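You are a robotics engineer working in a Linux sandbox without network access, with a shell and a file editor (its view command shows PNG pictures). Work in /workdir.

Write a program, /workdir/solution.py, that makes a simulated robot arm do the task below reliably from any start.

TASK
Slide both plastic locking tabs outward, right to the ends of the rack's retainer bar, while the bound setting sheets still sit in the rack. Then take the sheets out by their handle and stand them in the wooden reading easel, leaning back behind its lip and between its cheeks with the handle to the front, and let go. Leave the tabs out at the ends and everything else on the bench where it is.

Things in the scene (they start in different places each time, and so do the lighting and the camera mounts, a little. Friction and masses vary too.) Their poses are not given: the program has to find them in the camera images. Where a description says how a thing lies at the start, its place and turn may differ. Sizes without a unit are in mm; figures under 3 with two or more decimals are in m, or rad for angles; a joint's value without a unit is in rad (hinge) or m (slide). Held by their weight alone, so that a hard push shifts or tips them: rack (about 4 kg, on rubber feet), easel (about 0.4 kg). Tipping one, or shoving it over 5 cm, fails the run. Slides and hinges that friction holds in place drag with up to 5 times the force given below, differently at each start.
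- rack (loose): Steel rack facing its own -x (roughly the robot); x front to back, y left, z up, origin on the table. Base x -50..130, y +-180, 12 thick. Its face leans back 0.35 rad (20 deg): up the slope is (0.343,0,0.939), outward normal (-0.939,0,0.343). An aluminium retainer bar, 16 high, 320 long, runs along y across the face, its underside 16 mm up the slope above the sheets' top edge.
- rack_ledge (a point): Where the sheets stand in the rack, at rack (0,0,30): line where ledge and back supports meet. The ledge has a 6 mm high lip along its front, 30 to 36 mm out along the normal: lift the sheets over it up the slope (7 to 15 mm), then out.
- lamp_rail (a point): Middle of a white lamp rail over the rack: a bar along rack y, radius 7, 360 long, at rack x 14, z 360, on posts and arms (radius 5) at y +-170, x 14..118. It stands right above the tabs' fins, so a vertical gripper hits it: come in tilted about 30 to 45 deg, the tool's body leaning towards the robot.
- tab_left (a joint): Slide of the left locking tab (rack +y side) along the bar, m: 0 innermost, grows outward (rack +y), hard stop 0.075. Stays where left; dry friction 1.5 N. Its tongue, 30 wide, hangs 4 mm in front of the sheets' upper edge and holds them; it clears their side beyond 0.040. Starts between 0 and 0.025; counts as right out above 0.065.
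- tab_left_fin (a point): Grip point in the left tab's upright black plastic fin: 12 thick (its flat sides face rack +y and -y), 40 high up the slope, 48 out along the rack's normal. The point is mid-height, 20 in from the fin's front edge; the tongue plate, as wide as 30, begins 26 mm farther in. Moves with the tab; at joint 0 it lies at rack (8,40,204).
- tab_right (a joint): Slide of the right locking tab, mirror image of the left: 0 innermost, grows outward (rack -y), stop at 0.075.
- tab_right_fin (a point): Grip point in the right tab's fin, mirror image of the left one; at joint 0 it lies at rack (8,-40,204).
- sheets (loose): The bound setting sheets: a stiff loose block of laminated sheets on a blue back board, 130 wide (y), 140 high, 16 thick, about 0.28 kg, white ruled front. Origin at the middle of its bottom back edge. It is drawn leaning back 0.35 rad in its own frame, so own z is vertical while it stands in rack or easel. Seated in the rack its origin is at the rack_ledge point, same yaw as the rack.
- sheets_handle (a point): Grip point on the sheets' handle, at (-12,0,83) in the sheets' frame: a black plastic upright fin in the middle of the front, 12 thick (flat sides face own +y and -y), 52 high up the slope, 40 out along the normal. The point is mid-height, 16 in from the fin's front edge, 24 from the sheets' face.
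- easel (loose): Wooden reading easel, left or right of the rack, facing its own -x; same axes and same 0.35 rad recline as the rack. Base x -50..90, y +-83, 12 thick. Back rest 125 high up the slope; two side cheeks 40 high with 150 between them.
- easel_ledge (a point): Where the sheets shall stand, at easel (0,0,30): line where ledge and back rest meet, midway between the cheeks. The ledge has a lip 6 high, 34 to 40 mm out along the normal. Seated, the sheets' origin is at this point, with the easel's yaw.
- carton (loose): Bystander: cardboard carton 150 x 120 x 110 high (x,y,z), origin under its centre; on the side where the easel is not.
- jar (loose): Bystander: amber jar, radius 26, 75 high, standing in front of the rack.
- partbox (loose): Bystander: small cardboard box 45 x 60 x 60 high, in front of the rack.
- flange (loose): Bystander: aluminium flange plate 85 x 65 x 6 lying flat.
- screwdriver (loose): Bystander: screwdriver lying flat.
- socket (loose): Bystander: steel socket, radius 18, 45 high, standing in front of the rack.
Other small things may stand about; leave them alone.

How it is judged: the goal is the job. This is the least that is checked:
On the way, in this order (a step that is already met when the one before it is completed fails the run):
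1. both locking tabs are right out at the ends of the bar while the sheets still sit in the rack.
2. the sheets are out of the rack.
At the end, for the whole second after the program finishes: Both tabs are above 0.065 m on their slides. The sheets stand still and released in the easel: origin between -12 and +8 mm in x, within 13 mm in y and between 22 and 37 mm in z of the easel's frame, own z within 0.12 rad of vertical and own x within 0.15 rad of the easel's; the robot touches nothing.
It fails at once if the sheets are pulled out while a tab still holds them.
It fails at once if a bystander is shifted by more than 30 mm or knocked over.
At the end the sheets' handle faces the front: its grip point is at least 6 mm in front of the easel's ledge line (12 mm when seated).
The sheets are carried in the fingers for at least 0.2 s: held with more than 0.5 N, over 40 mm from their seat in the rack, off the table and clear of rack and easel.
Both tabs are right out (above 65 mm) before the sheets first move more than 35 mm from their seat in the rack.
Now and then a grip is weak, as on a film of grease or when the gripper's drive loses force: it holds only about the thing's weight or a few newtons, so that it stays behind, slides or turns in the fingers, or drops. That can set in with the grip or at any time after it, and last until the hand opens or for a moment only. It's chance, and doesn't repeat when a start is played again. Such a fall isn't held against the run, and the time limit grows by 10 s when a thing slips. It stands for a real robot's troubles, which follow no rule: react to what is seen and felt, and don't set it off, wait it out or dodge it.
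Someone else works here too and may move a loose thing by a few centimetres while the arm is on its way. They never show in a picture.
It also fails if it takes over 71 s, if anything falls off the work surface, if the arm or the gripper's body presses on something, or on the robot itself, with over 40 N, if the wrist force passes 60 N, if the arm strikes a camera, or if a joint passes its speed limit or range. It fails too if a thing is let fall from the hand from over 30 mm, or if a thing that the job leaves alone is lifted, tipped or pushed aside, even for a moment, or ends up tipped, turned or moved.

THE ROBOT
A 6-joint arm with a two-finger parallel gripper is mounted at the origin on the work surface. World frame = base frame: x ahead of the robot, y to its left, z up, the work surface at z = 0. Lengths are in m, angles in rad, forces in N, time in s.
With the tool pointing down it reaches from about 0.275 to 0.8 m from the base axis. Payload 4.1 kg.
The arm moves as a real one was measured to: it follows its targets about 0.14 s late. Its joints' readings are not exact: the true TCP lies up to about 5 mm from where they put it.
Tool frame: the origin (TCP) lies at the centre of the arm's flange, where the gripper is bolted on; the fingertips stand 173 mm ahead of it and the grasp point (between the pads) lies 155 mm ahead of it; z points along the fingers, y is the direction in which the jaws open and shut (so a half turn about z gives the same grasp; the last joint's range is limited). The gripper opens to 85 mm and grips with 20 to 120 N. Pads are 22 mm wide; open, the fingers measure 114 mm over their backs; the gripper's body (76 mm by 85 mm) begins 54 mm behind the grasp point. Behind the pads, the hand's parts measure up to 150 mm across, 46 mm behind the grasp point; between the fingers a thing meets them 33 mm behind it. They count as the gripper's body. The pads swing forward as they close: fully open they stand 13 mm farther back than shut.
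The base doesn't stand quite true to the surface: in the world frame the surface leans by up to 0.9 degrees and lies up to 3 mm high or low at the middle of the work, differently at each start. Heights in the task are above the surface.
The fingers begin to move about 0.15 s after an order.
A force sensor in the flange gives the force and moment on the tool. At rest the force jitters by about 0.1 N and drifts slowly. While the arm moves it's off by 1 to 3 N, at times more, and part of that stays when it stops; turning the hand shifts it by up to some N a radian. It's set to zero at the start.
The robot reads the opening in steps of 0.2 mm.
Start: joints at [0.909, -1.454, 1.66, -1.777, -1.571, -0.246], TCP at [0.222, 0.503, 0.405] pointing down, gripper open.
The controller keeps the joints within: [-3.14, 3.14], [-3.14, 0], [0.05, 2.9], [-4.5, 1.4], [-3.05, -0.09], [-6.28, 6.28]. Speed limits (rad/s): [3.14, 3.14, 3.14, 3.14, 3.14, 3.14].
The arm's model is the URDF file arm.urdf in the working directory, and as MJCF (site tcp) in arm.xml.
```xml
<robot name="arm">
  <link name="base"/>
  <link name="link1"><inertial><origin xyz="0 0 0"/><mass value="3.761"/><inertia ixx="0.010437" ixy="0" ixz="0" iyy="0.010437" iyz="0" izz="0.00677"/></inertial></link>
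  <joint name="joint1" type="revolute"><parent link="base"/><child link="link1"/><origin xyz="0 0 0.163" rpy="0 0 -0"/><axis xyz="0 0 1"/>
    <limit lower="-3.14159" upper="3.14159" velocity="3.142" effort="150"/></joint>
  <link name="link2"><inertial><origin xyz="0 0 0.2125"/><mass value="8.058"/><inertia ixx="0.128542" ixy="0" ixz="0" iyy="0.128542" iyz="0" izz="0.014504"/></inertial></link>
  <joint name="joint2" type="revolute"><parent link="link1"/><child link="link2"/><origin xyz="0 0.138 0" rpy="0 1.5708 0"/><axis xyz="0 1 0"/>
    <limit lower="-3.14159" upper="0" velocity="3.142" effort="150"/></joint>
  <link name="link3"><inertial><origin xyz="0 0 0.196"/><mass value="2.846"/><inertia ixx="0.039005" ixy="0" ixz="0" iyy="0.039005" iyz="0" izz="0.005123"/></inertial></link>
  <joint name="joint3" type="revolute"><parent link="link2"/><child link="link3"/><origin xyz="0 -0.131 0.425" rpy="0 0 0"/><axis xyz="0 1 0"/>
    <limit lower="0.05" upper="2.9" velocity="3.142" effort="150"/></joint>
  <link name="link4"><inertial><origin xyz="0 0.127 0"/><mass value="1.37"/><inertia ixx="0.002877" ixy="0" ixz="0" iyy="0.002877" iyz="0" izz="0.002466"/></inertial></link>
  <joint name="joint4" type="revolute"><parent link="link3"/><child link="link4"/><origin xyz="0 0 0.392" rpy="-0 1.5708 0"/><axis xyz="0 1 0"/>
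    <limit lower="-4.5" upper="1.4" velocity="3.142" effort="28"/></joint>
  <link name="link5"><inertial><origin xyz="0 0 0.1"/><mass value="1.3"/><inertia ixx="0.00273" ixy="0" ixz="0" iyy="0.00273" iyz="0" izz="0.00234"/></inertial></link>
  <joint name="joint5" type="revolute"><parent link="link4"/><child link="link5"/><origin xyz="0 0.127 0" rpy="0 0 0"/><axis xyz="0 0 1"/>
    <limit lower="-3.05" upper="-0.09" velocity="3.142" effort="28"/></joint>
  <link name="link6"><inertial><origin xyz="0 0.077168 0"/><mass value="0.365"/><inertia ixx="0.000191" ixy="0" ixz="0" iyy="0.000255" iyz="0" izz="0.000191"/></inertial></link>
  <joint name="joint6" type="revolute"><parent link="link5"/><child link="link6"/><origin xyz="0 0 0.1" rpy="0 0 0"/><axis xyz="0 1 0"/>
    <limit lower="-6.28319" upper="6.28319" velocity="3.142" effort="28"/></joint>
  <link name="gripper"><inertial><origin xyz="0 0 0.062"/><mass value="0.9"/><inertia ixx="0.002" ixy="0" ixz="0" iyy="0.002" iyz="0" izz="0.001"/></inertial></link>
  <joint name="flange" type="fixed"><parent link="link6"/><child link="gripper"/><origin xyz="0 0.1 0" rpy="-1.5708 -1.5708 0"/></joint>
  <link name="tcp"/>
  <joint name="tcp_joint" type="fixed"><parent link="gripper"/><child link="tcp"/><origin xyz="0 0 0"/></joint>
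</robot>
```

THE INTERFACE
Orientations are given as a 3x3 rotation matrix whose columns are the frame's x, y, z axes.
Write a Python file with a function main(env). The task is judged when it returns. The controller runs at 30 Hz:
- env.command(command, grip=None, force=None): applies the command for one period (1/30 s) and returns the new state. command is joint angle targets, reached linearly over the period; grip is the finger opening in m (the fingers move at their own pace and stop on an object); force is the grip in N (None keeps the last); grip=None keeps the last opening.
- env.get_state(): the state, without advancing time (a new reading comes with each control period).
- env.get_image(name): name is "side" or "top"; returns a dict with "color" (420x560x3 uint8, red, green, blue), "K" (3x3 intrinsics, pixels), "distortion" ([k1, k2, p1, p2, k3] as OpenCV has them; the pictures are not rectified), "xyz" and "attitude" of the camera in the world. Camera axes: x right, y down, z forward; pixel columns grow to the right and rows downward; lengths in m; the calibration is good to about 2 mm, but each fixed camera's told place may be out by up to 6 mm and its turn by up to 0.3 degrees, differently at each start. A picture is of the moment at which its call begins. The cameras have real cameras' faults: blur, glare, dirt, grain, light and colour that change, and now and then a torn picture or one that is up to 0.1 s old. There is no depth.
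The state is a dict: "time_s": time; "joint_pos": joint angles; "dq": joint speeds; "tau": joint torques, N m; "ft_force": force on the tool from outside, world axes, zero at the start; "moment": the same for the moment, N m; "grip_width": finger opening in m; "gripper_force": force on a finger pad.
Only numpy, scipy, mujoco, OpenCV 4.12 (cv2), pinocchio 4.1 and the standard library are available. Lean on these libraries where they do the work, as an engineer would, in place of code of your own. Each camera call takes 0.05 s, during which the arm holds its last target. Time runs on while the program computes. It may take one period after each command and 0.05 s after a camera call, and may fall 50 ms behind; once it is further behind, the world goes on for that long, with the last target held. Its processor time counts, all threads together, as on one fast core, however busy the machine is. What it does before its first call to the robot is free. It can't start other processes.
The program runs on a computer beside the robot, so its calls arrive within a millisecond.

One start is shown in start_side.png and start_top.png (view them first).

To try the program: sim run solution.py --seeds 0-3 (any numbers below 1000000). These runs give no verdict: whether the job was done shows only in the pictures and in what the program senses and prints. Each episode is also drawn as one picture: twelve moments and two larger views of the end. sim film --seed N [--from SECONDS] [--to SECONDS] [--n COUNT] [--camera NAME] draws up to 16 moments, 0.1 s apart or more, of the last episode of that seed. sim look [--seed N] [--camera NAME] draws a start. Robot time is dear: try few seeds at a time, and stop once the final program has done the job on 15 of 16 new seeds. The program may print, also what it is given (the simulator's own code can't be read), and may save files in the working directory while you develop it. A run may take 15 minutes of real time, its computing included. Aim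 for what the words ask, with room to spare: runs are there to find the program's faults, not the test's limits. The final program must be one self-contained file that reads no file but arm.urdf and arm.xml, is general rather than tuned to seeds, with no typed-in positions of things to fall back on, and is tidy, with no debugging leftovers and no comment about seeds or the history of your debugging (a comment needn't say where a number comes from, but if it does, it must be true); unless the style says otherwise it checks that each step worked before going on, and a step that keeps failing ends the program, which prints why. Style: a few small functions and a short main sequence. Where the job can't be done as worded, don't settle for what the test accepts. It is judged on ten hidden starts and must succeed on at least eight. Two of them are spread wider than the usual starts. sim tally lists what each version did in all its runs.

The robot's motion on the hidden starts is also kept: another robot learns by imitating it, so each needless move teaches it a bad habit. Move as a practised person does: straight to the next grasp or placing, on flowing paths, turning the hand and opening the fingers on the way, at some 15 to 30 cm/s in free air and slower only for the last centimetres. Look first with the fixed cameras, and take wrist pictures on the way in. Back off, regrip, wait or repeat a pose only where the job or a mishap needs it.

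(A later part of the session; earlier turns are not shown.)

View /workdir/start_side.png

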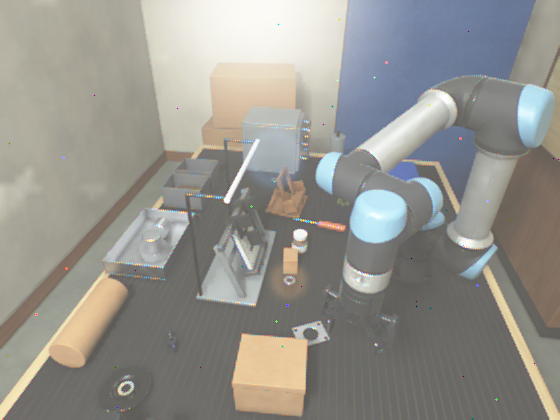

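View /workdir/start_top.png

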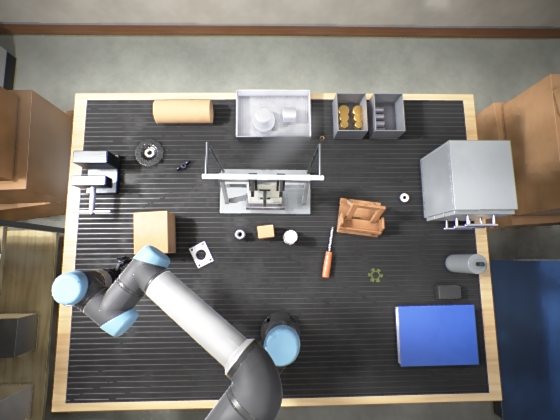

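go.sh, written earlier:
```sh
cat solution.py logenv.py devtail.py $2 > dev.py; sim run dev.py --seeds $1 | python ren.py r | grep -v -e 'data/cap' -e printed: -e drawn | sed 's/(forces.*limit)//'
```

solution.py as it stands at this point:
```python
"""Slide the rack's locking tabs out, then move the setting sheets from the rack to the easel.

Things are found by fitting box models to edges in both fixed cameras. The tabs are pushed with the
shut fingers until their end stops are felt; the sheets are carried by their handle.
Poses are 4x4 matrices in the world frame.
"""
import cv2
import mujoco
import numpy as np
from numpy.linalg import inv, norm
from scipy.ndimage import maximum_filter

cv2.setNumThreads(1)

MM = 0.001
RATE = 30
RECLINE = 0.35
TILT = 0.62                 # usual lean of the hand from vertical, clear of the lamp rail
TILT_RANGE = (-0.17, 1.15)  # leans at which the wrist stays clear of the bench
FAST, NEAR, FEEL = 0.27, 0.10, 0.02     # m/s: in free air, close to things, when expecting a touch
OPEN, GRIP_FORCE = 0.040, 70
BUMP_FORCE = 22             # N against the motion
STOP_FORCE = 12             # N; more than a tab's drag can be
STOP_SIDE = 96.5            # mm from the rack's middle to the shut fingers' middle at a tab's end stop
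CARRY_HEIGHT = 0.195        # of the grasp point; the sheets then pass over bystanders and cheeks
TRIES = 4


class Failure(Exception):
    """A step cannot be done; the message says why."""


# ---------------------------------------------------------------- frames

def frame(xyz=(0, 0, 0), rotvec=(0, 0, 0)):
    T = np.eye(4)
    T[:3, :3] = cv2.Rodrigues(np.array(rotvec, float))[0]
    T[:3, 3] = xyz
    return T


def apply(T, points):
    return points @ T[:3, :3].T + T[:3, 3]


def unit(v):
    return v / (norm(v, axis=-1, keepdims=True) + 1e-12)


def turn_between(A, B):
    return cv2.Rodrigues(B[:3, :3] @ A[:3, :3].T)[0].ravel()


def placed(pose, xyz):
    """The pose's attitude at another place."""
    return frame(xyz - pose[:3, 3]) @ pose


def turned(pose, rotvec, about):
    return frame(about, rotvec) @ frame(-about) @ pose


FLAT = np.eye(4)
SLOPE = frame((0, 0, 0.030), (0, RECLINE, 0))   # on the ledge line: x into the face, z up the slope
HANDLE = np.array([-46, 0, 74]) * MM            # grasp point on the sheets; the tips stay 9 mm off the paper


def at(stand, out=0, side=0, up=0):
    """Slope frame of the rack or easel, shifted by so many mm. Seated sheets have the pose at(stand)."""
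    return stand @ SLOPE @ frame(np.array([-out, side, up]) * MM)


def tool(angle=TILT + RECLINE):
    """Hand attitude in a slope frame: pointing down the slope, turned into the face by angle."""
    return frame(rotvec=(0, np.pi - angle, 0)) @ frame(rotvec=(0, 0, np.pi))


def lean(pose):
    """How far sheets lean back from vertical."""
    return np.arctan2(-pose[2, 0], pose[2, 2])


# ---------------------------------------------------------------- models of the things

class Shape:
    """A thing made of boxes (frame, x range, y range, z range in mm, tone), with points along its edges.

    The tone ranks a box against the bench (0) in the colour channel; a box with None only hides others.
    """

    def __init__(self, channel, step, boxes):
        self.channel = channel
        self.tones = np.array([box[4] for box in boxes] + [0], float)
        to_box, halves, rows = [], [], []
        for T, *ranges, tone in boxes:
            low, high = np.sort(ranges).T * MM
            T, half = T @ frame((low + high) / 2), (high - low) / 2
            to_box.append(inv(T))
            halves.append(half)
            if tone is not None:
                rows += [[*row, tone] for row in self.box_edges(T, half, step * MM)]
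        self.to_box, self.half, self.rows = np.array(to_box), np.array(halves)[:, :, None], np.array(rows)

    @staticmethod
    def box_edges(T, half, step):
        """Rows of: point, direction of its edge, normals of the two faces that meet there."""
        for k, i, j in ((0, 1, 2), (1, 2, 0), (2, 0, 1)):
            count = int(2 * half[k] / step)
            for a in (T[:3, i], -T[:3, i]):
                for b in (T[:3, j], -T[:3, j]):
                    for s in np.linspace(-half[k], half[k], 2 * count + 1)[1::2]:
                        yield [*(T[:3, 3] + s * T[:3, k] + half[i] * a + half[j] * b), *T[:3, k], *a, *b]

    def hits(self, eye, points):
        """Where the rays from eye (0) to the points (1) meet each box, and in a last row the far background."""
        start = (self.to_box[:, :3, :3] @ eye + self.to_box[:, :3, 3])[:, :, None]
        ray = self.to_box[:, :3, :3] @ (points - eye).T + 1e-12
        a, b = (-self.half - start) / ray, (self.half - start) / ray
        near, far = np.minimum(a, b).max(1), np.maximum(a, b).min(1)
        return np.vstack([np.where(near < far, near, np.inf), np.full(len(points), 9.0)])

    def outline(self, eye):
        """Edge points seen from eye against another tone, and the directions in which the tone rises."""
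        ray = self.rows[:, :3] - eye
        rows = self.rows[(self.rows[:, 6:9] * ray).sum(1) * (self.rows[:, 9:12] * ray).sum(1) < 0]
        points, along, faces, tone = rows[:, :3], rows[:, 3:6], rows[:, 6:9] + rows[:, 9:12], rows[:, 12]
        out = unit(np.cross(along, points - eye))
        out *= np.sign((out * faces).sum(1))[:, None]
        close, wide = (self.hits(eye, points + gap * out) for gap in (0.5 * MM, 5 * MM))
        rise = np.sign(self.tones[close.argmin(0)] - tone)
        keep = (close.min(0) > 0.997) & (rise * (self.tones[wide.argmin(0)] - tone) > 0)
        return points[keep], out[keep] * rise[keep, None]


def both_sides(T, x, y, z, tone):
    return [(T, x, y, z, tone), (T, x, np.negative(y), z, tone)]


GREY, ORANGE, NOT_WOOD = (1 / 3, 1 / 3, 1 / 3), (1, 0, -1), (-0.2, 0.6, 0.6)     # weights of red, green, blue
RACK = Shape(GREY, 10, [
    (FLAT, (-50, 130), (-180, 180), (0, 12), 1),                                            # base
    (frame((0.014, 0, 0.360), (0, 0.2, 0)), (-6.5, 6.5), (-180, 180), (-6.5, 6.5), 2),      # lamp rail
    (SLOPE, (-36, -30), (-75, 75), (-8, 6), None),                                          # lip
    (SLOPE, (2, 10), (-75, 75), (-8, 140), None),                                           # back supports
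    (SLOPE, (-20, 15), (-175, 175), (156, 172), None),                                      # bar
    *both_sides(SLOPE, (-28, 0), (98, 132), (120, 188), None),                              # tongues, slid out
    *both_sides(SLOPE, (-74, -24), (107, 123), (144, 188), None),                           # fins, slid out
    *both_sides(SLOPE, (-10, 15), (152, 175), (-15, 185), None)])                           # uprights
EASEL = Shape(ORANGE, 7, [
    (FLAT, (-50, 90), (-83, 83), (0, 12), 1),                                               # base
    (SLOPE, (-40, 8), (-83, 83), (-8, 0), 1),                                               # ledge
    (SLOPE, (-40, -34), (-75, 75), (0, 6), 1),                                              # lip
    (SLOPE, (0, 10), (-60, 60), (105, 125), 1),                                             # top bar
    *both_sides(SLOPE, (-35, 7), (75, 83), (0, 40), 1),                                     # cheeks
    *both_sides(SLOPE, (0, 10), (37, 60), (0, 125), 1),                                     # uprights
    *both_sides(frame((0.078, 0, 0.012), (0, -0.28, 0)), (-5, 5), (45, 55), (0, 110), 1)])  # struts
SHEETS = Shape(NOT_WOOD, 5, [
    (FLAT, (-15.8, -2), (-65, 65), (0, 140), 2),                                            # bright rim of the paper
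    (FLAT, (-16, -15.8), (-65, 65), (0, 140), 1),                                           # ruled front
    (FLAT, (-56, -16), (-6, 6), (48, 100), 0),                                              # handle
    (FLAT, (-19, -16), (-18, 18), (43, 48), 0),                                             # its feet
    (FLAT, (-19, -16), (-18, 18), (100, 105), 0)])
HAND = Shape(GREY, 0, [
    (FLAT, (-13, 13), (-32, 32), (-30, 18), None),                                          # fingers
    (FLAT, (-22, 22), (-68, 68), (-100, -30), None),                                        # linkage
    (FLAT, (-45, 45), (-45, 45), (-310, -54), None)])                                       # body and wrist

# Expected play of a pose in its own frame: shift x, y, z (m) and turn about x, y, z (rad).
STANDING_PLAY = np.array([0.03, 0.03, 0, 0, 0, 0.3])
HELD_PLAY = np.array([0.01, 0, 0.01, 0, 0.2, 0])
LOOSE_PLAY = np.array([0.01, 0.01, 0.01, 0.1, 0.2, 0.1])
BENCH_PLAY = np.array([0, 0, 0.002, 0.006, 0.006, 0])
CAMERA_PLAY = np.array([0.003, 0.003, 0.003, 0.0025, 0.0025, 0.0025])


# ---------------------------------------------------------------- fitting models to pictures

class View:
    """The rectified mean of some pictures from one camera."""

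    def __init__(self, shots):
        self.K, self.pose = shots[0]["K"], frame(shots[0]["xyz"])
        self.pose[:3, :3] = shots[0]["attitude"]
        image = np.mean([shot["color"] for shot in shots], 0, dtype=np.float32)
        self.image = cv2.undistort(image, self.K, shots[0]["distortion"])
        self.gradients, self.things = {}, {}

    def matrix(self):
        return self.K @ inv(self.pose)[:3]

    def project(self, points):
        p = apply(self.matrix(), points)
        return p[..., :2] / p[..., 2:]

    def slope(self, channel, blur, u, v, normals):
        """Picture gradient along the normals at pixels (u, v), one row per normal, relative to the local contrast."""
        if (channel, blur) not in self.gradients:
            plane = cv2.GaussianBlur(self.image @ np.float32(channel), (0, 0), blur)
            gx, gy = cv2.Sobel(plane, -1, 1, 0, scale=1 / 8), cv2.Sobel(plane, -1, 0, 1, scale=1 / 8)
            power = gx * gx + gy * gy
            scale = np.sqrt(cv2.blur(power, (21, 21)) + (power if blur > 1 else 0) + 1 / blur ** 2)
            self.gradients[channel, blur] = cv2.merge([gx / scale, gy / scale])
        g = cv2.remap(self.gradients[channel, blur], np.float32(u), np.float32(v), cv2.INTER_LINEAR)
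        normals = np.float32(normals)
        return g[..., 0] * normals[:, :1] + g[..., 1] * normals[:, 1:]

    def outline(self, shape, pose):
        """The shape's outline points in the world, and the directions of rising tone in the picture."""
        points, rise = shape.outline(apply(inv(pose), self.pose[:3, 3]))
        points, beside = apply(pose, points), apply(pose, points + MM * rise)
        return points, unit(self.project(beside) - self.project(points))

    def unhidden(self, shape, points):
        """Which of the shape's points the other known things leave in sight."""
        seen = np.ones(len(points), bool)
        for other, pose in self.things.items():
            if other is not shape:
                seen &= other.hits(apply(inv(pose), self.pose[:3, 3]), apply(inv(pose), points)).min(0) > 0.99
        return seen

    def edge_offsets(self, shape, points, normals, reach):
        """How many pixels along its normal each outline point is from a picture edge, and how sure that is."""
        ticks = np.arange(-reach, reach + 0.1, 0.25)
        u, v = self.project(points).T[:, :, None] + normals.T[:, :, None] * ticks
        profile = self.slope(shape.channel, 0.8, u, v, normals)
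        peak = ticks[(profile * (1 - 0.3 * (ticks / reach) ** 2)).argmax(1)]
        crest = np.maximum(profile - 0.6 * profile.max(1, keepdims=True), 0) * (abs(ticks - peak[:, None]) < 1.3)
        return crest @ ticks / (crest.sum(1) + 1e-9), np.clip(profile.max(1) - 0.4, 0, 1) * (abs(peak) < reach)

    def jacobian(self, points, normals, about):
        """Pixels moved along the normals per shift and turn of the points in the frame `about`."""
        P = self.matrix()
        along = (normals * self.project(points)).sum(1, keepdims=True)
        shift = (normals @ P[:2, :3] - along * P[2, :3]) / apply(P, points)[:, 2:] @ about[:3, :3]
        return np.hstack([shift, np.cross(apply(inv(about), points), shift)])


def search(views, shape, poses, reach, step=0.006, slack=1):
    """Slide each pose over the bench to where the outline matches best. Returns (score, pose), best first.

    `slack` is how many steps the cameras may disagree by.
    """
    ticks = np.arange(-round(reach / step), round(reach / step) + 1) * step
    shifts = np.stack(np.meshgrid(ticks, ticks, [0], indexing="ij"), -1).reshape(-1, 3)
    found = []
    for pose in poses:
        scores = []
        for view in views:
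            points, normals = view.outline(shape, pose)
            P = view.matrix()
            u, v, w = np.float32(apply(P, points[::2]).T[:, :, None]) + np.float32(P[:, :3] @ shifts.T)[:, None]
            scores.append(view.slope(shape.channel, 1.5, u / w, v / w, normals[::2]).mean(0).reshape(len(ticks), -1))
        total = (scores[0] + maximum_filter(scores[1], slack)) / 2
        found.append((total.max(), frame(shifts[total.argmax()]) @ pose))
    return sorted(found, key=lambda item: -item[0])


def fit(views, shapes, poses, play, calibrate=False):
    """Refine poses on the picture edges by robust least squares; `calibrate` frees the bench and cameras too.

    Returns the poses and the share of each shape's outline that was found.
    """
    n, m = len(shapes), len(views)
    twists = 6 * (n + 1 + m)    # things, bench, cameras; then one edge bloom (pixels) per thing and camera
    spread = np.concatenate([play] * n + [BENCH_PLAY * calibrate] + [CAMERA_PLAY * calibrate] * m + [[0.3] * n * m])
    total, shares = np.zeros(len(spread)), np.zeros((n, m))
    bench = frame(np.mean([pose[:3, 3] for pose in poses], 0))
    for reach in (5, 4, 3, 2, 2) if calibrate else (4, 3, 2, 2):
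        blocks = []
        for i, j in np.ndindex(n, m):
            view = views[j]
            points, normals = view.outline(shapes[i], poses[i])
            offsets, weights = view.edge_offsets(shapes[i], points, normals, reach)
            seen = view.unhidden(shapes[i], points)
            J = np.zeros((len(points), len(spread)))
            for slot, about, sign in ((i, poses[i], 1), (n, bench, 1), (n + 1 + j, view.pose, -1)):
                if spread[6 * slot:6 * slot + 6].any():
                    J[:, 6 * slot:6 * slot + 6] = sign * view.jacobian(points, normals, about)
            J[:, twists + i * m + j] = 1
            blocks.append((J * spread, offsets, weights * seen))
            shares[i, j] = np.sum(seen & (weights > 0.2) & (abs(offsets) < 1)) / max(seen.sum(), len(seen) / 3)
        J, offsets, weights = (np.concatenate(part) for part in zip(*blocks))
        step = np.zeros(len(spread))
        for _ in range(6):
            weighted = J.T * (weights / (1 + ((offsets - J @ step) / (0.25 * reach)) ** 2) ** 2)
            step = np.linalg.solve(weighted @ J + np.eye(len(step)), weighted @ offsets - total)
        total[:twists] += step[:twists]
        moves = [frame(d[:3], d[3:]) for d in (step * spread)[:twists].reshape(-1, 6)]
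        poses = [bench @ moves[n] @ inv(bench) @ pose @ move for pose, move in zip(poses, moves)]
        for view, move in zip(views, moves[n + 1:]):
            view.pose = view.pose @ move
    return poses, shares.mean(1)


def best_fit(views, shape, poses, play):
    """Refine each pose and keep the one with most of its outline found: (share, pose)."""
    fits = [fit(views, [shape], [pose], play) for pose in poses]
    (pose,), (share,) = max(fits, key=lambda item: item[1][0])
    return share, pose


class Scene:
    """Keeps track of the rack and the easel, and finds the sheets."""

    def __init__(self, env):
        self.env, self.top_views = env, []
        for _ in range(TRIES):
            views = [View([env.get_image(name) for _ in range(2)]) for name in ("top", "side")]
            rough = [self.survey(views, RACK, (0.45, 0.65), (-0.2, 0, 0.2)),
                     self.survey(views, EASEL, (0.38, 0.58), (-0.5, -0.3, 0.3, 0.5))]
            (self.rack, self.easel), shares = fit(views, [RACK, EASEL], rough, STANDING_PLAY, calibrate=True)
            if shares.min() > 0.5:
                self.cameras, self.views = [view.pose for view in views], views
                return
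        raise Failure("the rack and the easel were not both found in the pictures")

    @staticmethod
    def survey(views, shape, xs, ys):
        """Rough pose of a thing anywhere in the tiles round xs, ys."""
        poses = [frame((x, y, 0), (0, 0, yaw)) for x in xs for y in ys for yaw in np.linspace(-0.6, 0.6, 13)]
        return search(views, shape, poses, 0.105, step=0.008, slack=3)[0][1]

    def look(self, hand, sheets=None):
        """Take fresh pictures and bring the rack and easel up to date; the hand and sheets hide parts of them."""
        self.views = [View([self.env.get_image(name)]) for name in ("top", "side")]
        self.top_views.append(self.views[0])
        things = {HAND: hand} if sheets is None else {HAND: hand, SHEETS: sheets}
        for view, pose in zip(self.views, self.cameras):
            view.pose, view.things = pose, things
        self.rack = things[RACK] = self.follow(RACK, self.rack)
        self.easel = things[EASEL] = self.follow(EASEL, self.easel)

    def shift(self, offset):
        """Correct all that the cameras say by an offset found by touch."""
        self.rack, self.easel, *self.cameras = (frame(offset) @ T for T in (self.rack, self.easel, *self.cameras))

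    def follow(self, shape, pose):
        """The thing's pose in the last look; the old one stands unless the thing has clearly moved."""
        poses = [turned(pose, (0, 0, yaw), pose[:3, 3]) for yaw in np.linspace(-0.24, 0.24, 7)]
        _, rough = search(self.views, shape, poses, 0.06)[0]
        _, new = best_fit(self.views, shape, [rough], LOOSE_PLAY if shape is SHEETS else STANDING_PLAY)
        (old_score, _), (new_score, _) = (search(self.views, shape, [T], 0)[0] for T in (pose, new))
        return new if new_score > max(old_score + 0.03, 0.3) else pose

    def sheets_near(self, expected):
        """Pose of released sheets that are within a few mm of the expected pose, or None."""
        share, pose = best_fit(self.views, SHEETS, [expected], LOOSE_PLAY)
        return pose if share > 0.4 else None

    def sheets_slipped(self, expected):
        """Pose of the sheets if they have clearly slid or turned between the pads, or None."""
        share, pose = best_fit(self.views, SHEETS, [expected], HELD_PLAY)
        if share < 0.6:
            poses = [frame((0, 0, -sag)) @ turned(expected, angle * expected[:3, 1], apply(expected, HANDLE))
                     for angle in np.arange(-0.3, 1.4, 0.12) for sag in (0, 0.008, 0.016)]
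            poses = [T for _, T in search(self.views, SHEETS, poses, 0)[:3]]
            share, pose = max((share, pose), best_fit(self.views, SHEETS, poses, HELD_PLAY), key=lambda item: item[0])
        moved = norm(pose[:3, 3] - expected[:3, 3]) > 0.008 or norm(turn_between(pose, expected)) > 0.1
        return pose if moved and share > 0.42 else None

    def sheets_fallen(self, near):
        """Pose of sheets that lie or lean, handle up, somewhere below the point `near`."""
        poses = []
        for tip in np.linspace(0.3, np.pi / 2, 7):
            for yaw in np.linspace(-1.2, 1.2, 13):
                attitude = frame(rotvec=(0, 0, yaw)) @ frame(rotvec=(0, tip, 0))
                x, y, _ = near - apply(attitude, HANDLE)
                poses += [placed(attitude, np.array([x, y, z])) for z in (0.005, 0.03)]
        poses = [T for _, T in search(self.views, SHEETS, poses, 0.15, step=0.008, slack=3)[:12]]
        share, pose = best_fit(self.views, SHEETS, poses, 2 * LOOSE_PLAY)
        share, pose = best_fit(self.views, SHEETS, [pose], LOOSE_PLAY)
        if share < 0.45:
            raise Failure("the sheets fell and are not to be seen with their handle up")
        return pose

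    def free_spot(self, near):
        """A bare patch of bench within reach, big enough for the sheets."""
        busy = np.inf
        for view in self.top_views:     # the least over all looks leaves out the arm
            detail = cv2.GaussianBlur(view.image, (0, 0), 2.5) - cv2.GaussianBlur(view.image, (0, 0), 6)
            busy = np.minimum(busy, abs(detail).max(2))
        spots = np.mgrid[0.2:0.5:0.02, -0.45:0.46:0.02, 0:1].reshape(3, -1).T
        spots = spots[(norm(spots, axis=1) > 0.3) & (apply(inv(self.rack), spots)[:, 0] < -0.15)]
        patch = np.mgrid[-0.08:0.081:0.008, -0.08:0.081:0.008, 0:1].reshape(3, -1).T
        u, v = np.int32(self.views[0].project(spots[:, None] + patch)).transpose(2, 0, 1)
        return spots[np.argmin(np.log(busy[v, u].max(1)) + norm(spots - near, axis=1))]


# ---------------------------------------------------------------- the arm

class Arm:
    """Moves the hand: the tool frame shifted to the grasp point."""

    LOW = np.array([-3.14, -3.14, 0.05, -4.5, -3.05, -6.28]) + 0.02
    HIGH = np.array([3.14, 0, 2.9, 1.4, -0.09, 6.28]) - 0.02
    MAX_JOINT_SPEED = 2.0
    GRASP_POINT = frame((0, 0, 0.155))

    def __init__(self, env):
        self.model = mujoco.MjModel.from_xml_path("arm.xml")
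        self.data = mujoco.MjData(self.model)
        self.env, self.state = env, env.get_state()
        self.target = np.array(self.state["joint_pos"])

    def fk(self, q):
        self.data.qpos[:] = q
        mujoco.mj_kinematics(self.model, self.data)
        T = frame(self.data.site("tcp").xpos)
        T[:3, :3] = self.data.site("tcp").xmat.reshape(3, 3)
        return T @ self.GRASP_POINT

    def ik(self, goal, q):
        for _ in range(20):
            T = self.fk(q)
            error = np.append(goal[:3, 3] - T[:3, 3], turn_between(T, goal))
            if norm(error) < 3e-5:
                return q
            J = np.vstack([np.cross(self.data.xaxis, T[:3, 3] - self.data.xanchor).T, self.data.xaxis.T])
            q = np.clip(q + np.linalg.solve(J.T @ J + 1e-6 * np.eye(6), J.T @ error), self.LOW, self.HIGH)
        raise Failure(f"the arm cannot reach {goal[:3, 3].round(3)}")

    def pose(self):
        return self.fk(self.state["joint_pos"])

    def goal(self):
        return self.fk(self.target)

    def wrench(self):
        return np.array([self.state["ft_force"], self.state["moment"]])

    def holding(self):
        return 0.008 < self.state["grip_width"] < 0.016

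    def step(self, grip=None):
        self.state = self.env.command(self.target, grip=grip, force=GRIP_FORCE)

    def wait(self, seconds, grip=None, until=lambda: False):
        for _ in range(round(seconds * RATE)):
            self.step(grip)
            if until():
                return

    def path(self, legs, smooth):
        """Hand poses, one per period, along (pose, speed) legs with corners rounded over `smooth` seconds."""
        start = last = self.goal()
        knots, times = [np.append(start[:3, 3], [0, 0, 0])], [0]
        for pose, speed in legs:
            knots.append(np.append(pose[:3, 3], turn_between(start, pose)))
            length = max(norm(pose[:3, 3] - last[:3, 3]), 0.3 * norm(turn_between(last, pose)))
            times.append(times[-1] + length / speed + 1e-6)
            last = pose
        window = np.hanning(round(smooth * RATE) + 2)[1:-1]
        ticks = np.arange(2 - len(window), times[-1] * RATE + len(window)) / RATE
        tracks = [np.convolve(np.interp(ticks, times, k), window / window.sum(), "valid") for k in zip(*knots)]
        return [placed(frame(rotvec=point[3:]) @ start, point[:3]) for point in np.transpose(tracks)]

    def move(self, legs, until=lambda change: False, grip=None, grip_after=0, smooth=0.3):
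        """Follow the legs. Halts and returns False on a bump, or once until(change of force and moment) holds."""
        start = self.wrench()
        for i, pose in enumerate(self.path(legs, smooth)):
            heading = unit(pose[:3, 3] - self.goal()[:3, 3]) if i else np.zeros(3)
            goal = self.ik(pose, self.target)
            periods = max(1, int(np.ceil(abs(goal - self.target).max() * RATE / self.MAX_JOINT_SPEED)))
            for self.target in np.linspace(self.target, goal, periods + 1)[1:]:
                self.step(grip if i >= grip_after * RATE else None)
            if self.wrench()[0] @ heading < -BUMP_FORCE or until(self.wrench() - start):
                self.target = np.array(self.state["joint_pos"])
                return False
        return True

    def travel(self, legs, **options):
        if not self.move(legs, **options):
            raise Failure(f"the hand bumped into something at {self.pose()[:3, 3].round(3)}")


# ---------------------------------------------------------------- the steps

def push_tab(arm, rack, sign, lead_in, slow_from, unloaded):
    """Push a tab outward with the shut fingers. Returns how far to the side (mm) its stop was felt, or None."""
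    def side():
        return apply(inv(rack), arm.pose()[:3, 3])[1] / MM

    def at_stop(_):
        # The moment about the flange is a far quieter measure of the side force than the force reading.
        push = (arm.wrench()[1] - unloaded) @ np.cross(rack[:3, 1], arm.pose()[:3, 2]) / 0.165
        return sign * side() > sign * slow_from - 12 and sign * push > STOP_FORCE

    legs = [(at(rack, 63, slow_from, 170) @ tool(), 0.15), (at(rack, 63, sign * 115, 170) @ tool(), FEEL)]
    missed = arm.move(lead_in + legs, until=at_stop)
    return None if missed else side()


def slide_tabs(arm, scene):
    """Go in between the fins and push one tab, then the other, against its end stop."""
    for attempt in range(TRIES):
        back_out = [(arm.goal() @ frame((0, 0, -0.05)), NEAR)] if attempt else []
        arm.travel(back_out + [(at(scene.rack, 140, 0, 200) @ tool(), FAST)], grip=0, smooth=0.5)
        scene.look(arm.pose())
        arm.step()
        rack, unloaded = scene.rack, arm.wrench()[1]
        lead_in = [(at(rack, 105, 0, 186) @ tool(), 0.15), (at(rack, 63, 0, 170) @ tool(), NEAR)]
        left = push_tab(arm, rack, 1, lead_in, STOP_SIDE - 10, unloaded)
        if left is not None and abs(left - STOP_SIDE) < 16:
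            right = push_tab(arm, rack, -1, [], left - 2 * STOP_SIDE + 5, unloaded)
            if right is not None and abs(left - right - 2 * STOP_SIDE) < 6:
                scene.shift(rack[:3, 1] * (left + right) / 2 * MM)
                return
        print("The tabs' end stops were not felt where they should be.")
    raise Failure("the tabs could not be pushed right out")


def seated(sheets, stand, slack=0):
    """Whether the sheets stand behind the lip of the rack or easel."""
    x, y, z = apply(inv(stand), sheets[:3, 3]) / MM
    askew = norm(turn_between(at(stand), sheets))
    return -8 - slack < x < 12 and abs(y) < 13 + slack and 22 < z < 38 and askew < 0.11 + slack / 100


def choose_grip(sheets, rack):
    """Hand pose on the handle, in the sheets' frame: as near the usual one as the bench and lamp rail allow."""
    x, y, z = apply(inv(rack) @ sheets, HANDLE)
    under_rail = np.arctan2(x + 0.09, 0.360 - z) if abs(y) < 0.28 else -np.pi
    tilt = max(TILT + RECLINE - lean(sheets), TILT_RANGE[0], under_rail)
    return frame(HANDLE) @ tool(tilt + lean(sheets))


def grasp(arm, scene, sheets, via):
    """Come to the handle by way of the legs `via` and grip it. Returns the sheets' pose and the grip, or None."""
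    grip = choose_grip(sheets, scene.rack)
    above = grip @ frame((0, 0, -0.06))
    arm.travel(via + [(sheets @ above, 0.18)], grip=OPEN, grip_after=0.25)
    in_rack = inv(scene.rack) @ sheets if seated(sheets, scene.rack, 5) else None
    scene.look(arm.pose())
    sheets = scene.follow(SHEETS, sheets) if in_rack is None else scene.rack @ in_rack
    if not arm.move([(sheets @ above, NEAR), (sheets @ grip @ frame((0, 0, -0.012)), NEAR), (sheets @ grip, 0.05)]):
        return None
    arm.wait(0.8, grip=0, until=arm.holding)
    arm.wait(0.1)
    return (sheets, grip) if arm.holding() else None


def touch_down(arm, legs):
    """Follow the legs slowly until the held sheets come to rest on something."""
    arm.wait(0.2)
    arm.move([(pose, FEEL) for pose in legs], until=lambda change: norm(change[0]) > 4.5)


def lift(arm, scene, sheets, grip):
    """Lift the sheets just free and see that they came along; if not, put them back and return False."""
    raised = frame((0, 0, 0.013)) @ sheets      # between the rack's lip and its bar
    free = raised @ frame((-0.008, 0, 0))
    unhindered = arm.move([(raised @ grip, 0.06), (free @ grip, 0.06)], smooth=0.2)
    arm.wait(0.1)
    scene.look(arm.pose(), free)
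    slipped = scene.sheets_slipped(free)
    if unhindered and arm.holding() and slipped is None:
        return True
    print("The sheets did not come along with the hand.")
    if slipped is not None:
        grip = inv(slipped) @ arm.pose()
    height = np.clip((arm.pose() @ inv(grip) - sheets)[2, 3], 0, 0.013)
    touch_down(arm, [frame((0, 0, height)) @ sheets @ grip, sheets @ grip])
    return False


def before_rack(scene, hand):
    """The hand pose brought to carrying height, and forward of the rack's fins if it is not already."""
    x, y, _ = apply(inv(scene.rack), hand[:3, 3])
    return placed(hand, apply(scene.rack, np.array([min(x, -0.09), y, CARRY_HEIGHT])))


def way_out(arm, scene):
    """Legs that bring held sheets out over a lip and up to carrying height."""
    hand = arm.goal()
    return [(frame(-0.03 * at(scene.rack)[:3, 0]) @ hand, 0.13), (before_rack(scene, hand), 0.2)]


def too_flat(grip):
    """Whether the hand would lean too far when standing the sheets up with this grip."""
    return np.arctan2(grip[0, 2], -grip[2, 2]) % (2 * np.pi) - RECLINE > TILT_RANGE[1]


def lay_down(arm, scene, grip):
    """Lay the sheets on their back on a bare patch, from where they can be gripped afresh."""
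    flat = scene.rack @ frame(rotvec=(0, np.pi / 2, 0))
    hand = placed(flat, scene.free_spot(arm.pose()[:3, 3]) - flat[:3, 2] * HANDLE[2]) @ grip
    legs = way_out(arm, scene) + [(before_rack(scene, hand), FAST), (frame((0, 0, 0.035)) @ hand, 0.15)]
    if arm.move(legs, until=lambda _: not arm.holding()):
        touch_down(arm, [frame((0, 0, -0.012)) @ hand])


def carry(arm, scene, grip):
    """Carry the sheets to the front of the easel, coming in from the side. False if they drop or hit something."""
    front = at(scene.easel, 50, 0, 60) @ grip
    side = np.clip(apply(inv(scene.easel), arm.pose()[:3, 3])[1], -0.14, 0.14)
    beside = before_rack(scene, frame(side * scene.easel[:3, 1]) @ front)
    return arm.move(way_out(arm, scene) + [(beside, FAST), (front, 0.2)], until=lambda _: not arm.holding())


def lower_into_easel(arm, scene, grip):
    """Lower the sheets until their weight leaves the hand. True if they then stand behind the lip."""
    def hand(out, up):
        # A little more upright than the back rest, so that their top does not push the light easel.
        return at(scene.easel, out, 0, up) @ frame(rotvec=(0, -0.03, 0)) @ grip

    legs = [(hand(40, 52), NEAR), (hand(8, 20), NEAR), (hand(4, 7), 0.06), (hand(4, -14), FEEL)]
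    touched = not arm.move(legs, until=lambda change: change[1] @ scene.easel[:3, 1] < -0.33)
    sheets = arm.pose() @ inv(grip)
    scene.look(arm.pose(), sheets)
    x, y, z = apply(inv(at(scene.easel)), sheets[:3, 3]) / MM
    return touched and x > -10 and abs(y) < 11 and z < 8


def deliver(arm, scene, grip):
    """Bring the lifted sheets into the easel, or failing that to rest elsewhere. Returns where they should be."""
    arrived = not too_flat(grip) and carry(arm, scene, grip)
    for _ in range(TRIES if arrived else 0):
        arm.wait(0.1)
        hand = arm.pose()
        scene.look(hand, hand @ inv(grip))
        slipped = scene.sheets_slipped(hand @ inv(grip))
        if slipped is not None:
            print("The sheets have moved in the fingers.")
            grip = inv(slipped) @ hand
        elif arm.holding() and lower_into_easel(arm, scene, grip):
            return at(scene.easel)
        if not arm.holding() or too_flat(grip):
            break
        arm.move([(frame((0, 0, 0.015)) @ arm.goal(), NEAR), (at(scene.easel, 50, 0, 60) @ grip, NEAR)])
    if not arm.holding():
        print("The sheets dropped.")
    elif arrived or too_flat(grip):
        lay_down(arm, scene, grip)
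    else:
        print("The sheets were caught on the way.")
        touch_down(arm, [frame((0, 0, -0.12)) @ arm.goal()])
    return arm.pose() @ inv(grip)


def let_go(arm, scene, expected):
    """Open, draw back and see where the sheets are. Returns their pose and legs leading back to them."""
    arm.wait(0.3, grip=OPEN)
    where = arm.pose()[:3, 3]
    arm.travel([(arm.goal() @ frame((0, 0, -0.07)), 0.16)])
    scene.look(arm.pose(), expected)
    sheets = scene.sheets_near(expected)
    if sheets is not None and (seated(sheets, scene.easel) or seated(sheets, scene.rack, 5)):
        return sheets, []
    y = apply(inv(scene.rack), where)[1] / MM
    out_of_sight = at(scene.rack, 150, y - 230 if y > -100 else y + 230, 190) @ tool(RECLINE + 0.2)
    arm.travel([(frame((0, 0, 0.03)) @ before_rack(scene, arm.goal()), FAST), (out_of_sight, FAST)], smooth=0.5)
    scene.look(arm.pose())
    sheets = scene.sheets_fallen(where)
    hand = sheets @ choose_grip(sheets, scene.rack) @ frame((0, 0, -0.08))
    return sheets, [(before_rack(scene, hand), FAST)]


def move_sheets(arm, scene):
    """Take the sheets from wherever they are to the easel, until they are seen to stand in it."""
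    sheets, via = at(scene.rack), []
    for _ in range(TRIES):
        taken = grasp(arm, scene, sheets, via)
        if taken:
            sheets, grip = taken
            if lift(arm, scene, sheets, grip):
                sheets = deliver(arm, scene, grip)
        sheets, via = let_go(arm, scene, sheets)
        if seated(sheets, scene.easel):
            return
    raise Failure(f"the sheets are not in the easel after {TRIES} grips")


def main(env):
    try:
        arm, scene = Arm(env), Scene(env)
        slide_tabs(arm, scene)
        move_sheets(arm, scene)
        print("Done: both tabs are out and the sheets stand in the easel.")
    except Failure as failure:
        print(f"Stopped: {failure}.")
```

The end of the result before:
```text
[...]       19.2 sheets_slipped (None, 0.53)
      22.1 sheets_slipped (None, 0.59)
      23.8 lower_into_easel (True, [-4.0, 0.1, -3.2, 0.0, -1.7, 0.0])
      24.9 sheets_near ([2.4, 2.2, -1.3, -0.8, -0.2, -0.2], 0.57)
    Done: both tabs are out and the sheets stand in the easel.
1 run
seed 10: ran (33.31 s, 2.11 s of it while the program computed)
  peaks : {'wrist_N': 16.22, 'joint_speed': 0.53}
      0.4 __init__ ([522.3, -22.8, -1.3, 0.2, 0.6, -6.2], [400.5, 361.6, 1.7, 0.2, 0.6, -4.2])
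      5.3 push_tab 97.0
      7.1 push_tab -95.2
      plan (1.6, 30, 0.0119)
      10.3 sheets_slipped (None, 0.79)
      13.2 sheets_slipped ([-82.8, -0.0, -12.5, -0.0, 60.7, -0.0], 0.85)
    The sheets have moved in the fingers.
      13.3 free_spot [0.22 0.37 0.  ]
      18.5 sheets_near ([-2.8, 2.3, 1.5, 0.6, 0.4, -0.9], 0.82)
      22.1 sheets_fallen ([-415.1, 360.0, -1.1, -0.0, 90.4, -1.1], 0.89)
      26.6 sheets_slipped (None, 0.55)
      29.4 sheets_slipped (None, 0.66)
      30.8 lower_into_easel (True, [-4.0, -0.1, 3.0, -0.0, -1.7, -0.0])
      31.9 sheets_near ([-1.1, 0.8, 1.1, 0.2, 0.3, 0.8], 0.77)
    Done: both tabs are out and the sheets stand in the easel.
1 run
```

```bash
cd /workdir; ls -t pics | head -5; sim film --seed 10 --from 11 --to 33 --n 16 --camera top; sim film --seed 8 --from 10.5 --to 22 --n 16 --camera side
```

```text
film_36_10.png
film_35_5.png
film_34_8.png
film_34_7.png
film_32_13.png
picture: /workdir/pics/part_0_10.png
picture: /workdir/pics/part_1_8.png
```

View /workdir/pics/part_0_10.png

View /workdir/pics/part_1_8.png

View /workdir/pics/film_34_7.png

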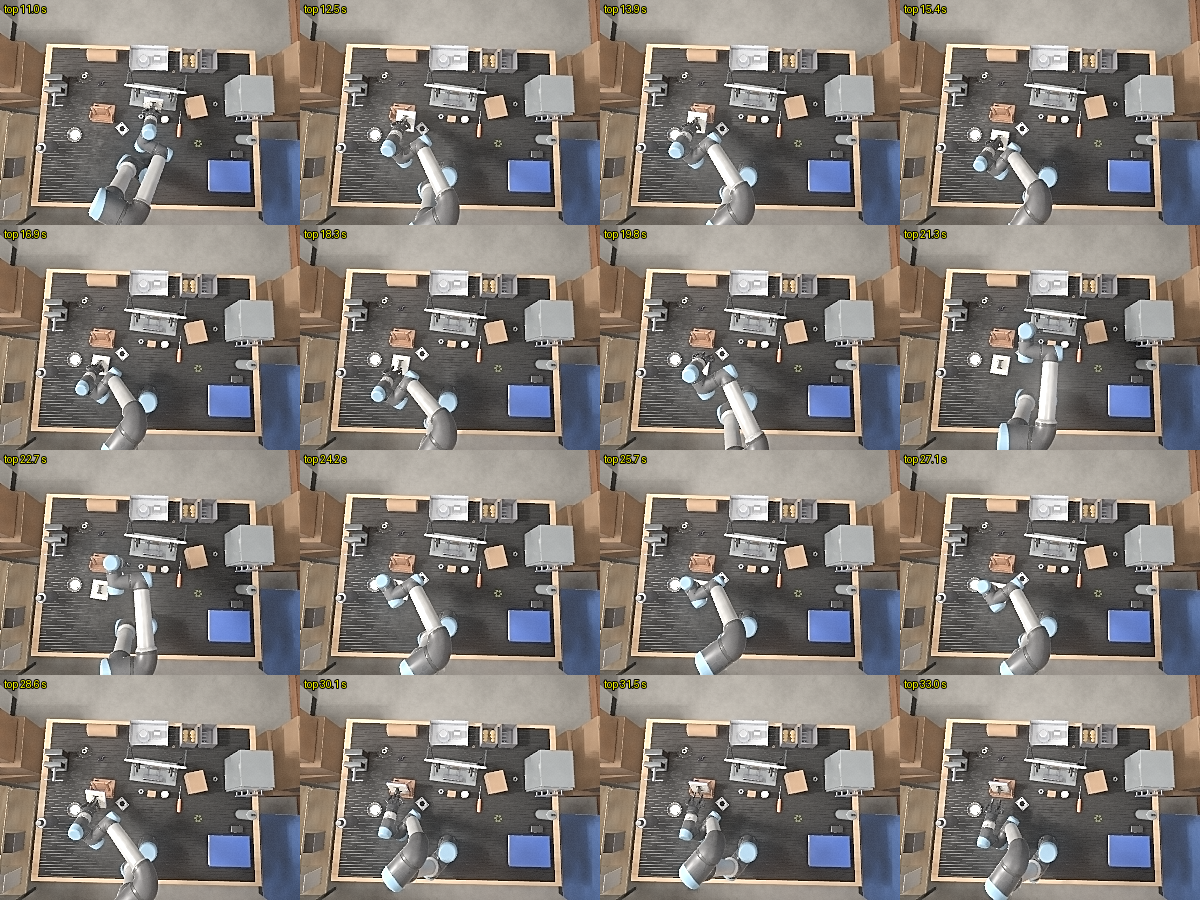

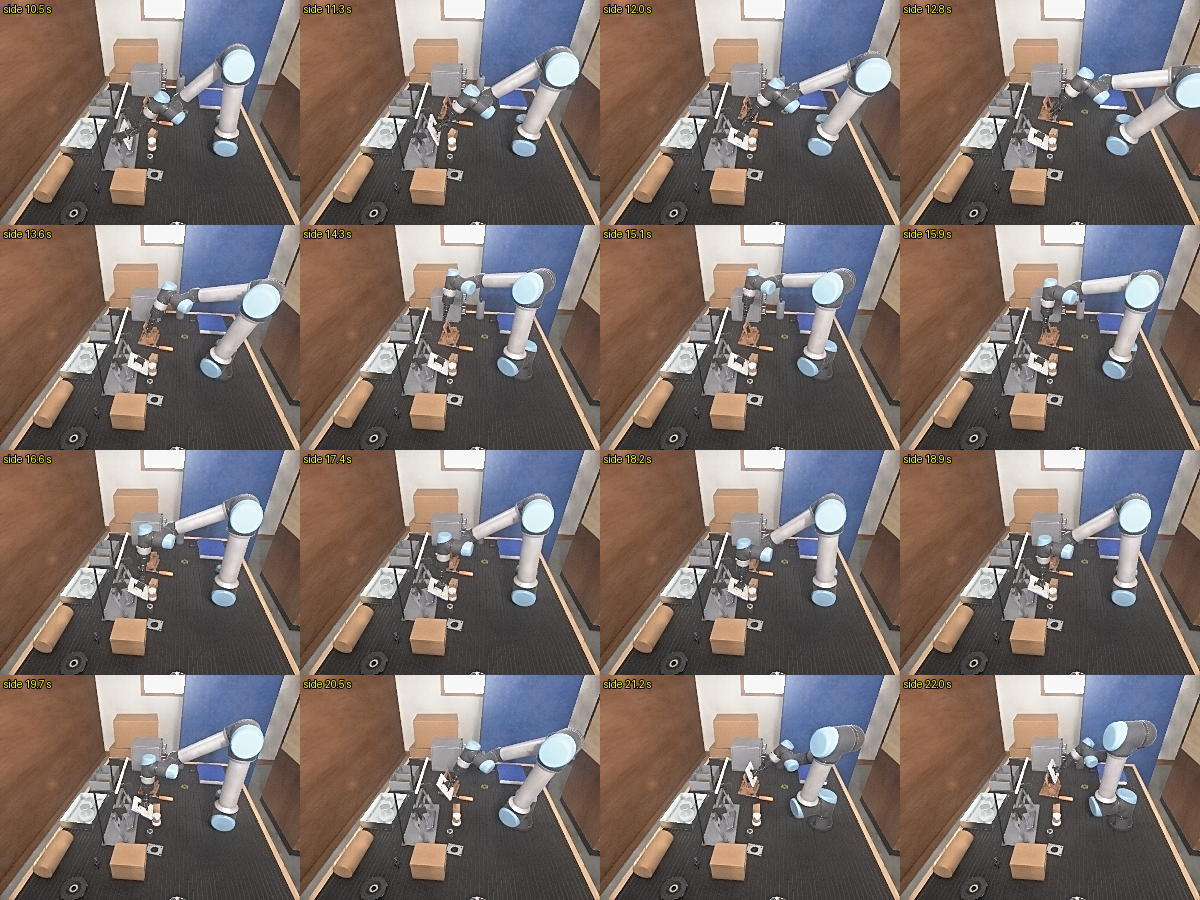

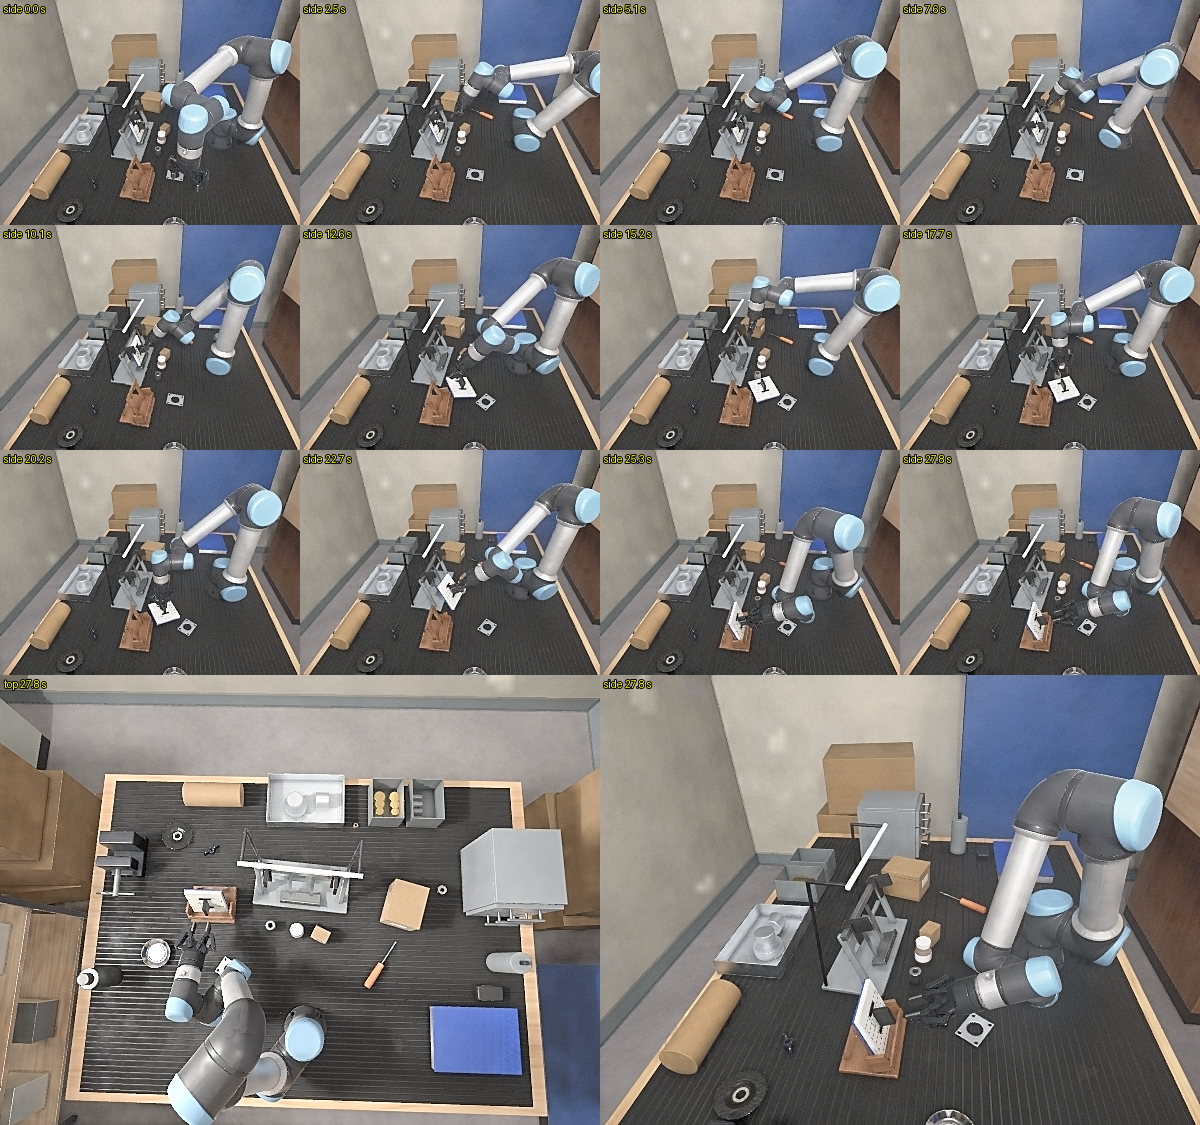

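```bash
cd /workdir; python - <<'E'
s=open('solution.py').read()
def rep(a,b):
    global s
    assert s.count(a)==1,(a,s.count(a)); s=s.replace(a,b)
rep('''        self.target = np.array(self.state["joint_pos"])

    def fk''','''        self.target, self.zero = np.array(self.state["joint_pos"]), np.zeros((2, 3))

    def fk''')
rep('''        return np.array([self.state["ft_force"], self.state["moment"]])
''','''        """Force and moment on the hand, as two rows."""
        return np.array([self.state["ft_force"], self.state["moment"]]) - self.zero

    def tare(self):
        self.step()
        self.zero = self.zero + self.wrench()
''')
rep('''        arm.step()
        rack, unloaded = scene.rack, arm.wrench()[1]
''','''        arm.tare()
        rack = scene.rack
''')
s=s.replace(', unloaded)',')').replace('(arm.wrench()[1] - unloaded)','arm.wrench()[1]')
rep('''    tilt = max(TILT + RECLINE - lean(sheets), TILT_RANGE[0], under_rail)
''','''    usual = np.clip((rack[0, 3] - 0.30) / 0.24, 0.4, TILT)      # a near rack leaves the wrist less room
    tilt = max(usual + RECLINE - lean(sheets), TILT_RANGE[0], under_rail)
''')
rep('(-0.5, -0.3, 0.3, 0.5)','(-0.5, -0.26, 0.26, 0.5)'); rep('poses, 0.105,','poses, 0.12,'); rep('shares.min() > 0.5','shares.min() > 0.4')
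rep('''        """Pose of released sheets that are within a few mm of the expected pose, or None."""
        share, pose = best_fit(self.views, SHEETS, [expected], LOOSE_PLAY)
        return pose if share > 0.4 else None
''','''        """Pose of released sheets that are near the expected pose, or None. A seat in a stand needs less proof."""
        share, pose = best_fit(self.views, SHEETS, [expected], LOOSE_PLAY)
        in_stand = seated(pose, self.easel) or seated(pose, self.rack, 5)
        return pose if share > (0.38 if in_stand else 0.7) else None
''')
rep('''    if sheets is not None and (seated(sheets, scene.easel) or seated(sheets, scene.rack, 5)):
''','''    if sheets is not None:
''')
i=s.index('def seated('); j=s.index('def choose_grip'); blk=s[i:j]; s=s[:i]+s[j:]
blk=blk.replace('behind the lip of the rack or easel."""','behind the lip of the rack or easel, give or take slack mm."""')
rep('# ---------------------------------------------------------------- models',blk+'# ---------------------------------------------------------------- models')
open('solution.py','w').write(s)
E
echo "{0.53:(0.03,30,.01205),0.48:(0.95,.2,.02),0.56:(3.6,30,.01205),0.52:(0.03,30,.0119)}" > plan.txt; bash go.sh 7-8 hook.py; bash go.sh 5 hook.py; bash go.sh 10 hook.py
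```

```text
seed 7: ran (24.35 s, 1.38 s of it while the program computed)
  peaks : {'wrist_N': 16.93, 'joint_speed': 0.38}
      0.7 __init__ ([483.8, 26.4, -0.3, 0.2, -0.2, -4.7], [416.6, 360.2, 0.5, 0.2, -0.2, -5.2])
      5.4 push_tab 100.4
      7.2 push_tab -91.8
      plan (0.95, 0.2, 0.02)
      10.4 sheets_slipped (None, 0.72)
    The sheets dropped.
      11.9 sheets_near (None, 0.53)
      14.1 sheets_fallen ([0.6, -1.7, 30.1, 0.7, 19.7, 0.5], 0.75)
      17.8 sheets_slipped (None, 0.74)
      20.3 sheets_slipped (None, 0.63)
      21.8 lower_into_easel (True, [-4.1, -0.1, 2.1, -0.0, -1.7, -0.0])
      23.0 sheets_near ([-2.2, -0.5, 2.3, -0.4, 0.7, -0.0], 0.66)
    Done: both tabs are out and the sheets stand in the easel.
seed 8: ran (38.11 s, 1.71 s of it while the program computed)
  peaks : {'wrist_N': 16.56, 'joint_speed': 0.29}; upsets: ['easel was moved 16 mm at 12.8 s']
      0.5 __init__ ([555.5, 77.6, 0.8, 0.1, 0.3, 5.0], [463.7, -310.2, 0.8, 0.1, 0.3, -5.3])
      5.6 push_tab 106.2
      7.4 push_tab -86.5
      plan (3.6, 30, 0.01205)
      10.6 sheets_slipped (None, 0.69)
      13.2 follow ('easel', [-14.3, 8.6, -0.1, 0.0, 0.0, -0.9], 0.77)
      13.2 sheets_slipped (None, 0.73)
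      14.1 lower_into_easel (False, [-19.7, -0.2, 31.8, -0.0, -1.7, 0.0])
      15.1 sheets_slipped (None, 0.18)
      17.3 lower_into_easel (False, [-4.0, 0.0, -13.4, 0.0, -1.7, -0.0])
      18.8 sheets_slipped (None, 0.17)
      21.0 lower_into_easel (False, [-4.0, 0.0, -13.4, 0.0, -1.7, 0.0])
      22.5 sheets_slipped (None, 0.18)
      24.7 lower_into_easel (False, [-4.0, 0.0, -13.4, 0.0, -1.7, 0.0])
      26.0 free_spot [0.2  0.27 0.  ]
      33.6 sheets_near (None, 0.23)
    Stopped: the sheets fell and are not to be seen with their handle up.
2 run
seed 5: ran (26.92 s, 1.78 s of it while the program computed)
  peaks : {'wrist_N': 17.05, 'joint_speed': 0.33}
      0.7 __init__ ([531.7, -31.2, 0.3, 0.3, 0.0, -4.0], [420.7, -379.1, -1.5, 0.3, 0.0, -6.6])
      5.9 push_tab 100.9
      7.7 push_tab -91.4
      plan (0.03, 30, 0.01205)
      10.9 sheets_slipped ([-9.2, -0.0, -6.6, -0.0, 8.6, -0.0], 0.42)
    The sheets did not come along with the hand.
      12.9 sheets_near (None, 0.57)
      15.3 sheets_fallen ([-15.5, 1.3, 41.4, 0.7, 26.9, 1.7], 0.67)
      19.1 sheets_slipped (None, 0.34)
      21.7 sheets_slipped ([5.8, 0.0, -10.8, -0.0, -0.8, 0.0], 0.52)
    The sheets have moved in the fingers.
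      22.4 sheets_slipped (None, 0.52)
      24.4 lower_into_easel (True, [-4.0, 0.1, -10.5, 0.0, -1.7, 0.0])
      25.6 sheets_near ([-1.8, 2.1, -0.4, -0.7, 1.3, -0.5], 0.56)
    Done: both tabs are out and the sheets stand in the easel.
1 run
seed 10: ran (28.06 s, 0.46 s of it while the program computed)
  peaks : {'wrist_N': 16.23, 'joint_speed': 0.34}
      0.6 __init__ ([522.3, -22.8, -1.3, 0.2, 0.6, -6.2], [400.5, 361.6, 1.7, 0.2, 0.6, -4.2])
      5.4 push_tab 97.0
      7.2 push_tab -95.2
      plan (0.03, 30, 0.0119)
      10.4 sheets_slipped ([-8.5, 0.0, -11.3, -0.0, 7.5, 0.0], 0.7)
    The sheets did not come along with the hand.
      13.9 sheets_near ([1.0, 2.4, -0.5, 0.4, 0.2, 0.3], 0.81)
      16.6 sheets_slipped ([9.0, 0.0, -8.6, -0.0, 1.4, -0.0], 0.72)
    The sheets did not come along with the hand.
      18.8 sheets_near ([-0.4, -0.8, 0.9, 0.5, 0.3, 0.3], 0.77)
      21.5 sheets_slipped (None, 0.7)
      24.2 sheets_slipped (None, 0.71)
      25.6 lower_into_easel (True, [-4.2, -0.1, 2.6, -0.0, -1.7, -0.0])
      26.7 sheets_near ([-4.5, -0.2, 0.8, 0.2, 1.7, 1.0], 0.78)
    Done: both tabs are out and the sheets stand in the easel.
1 run
```

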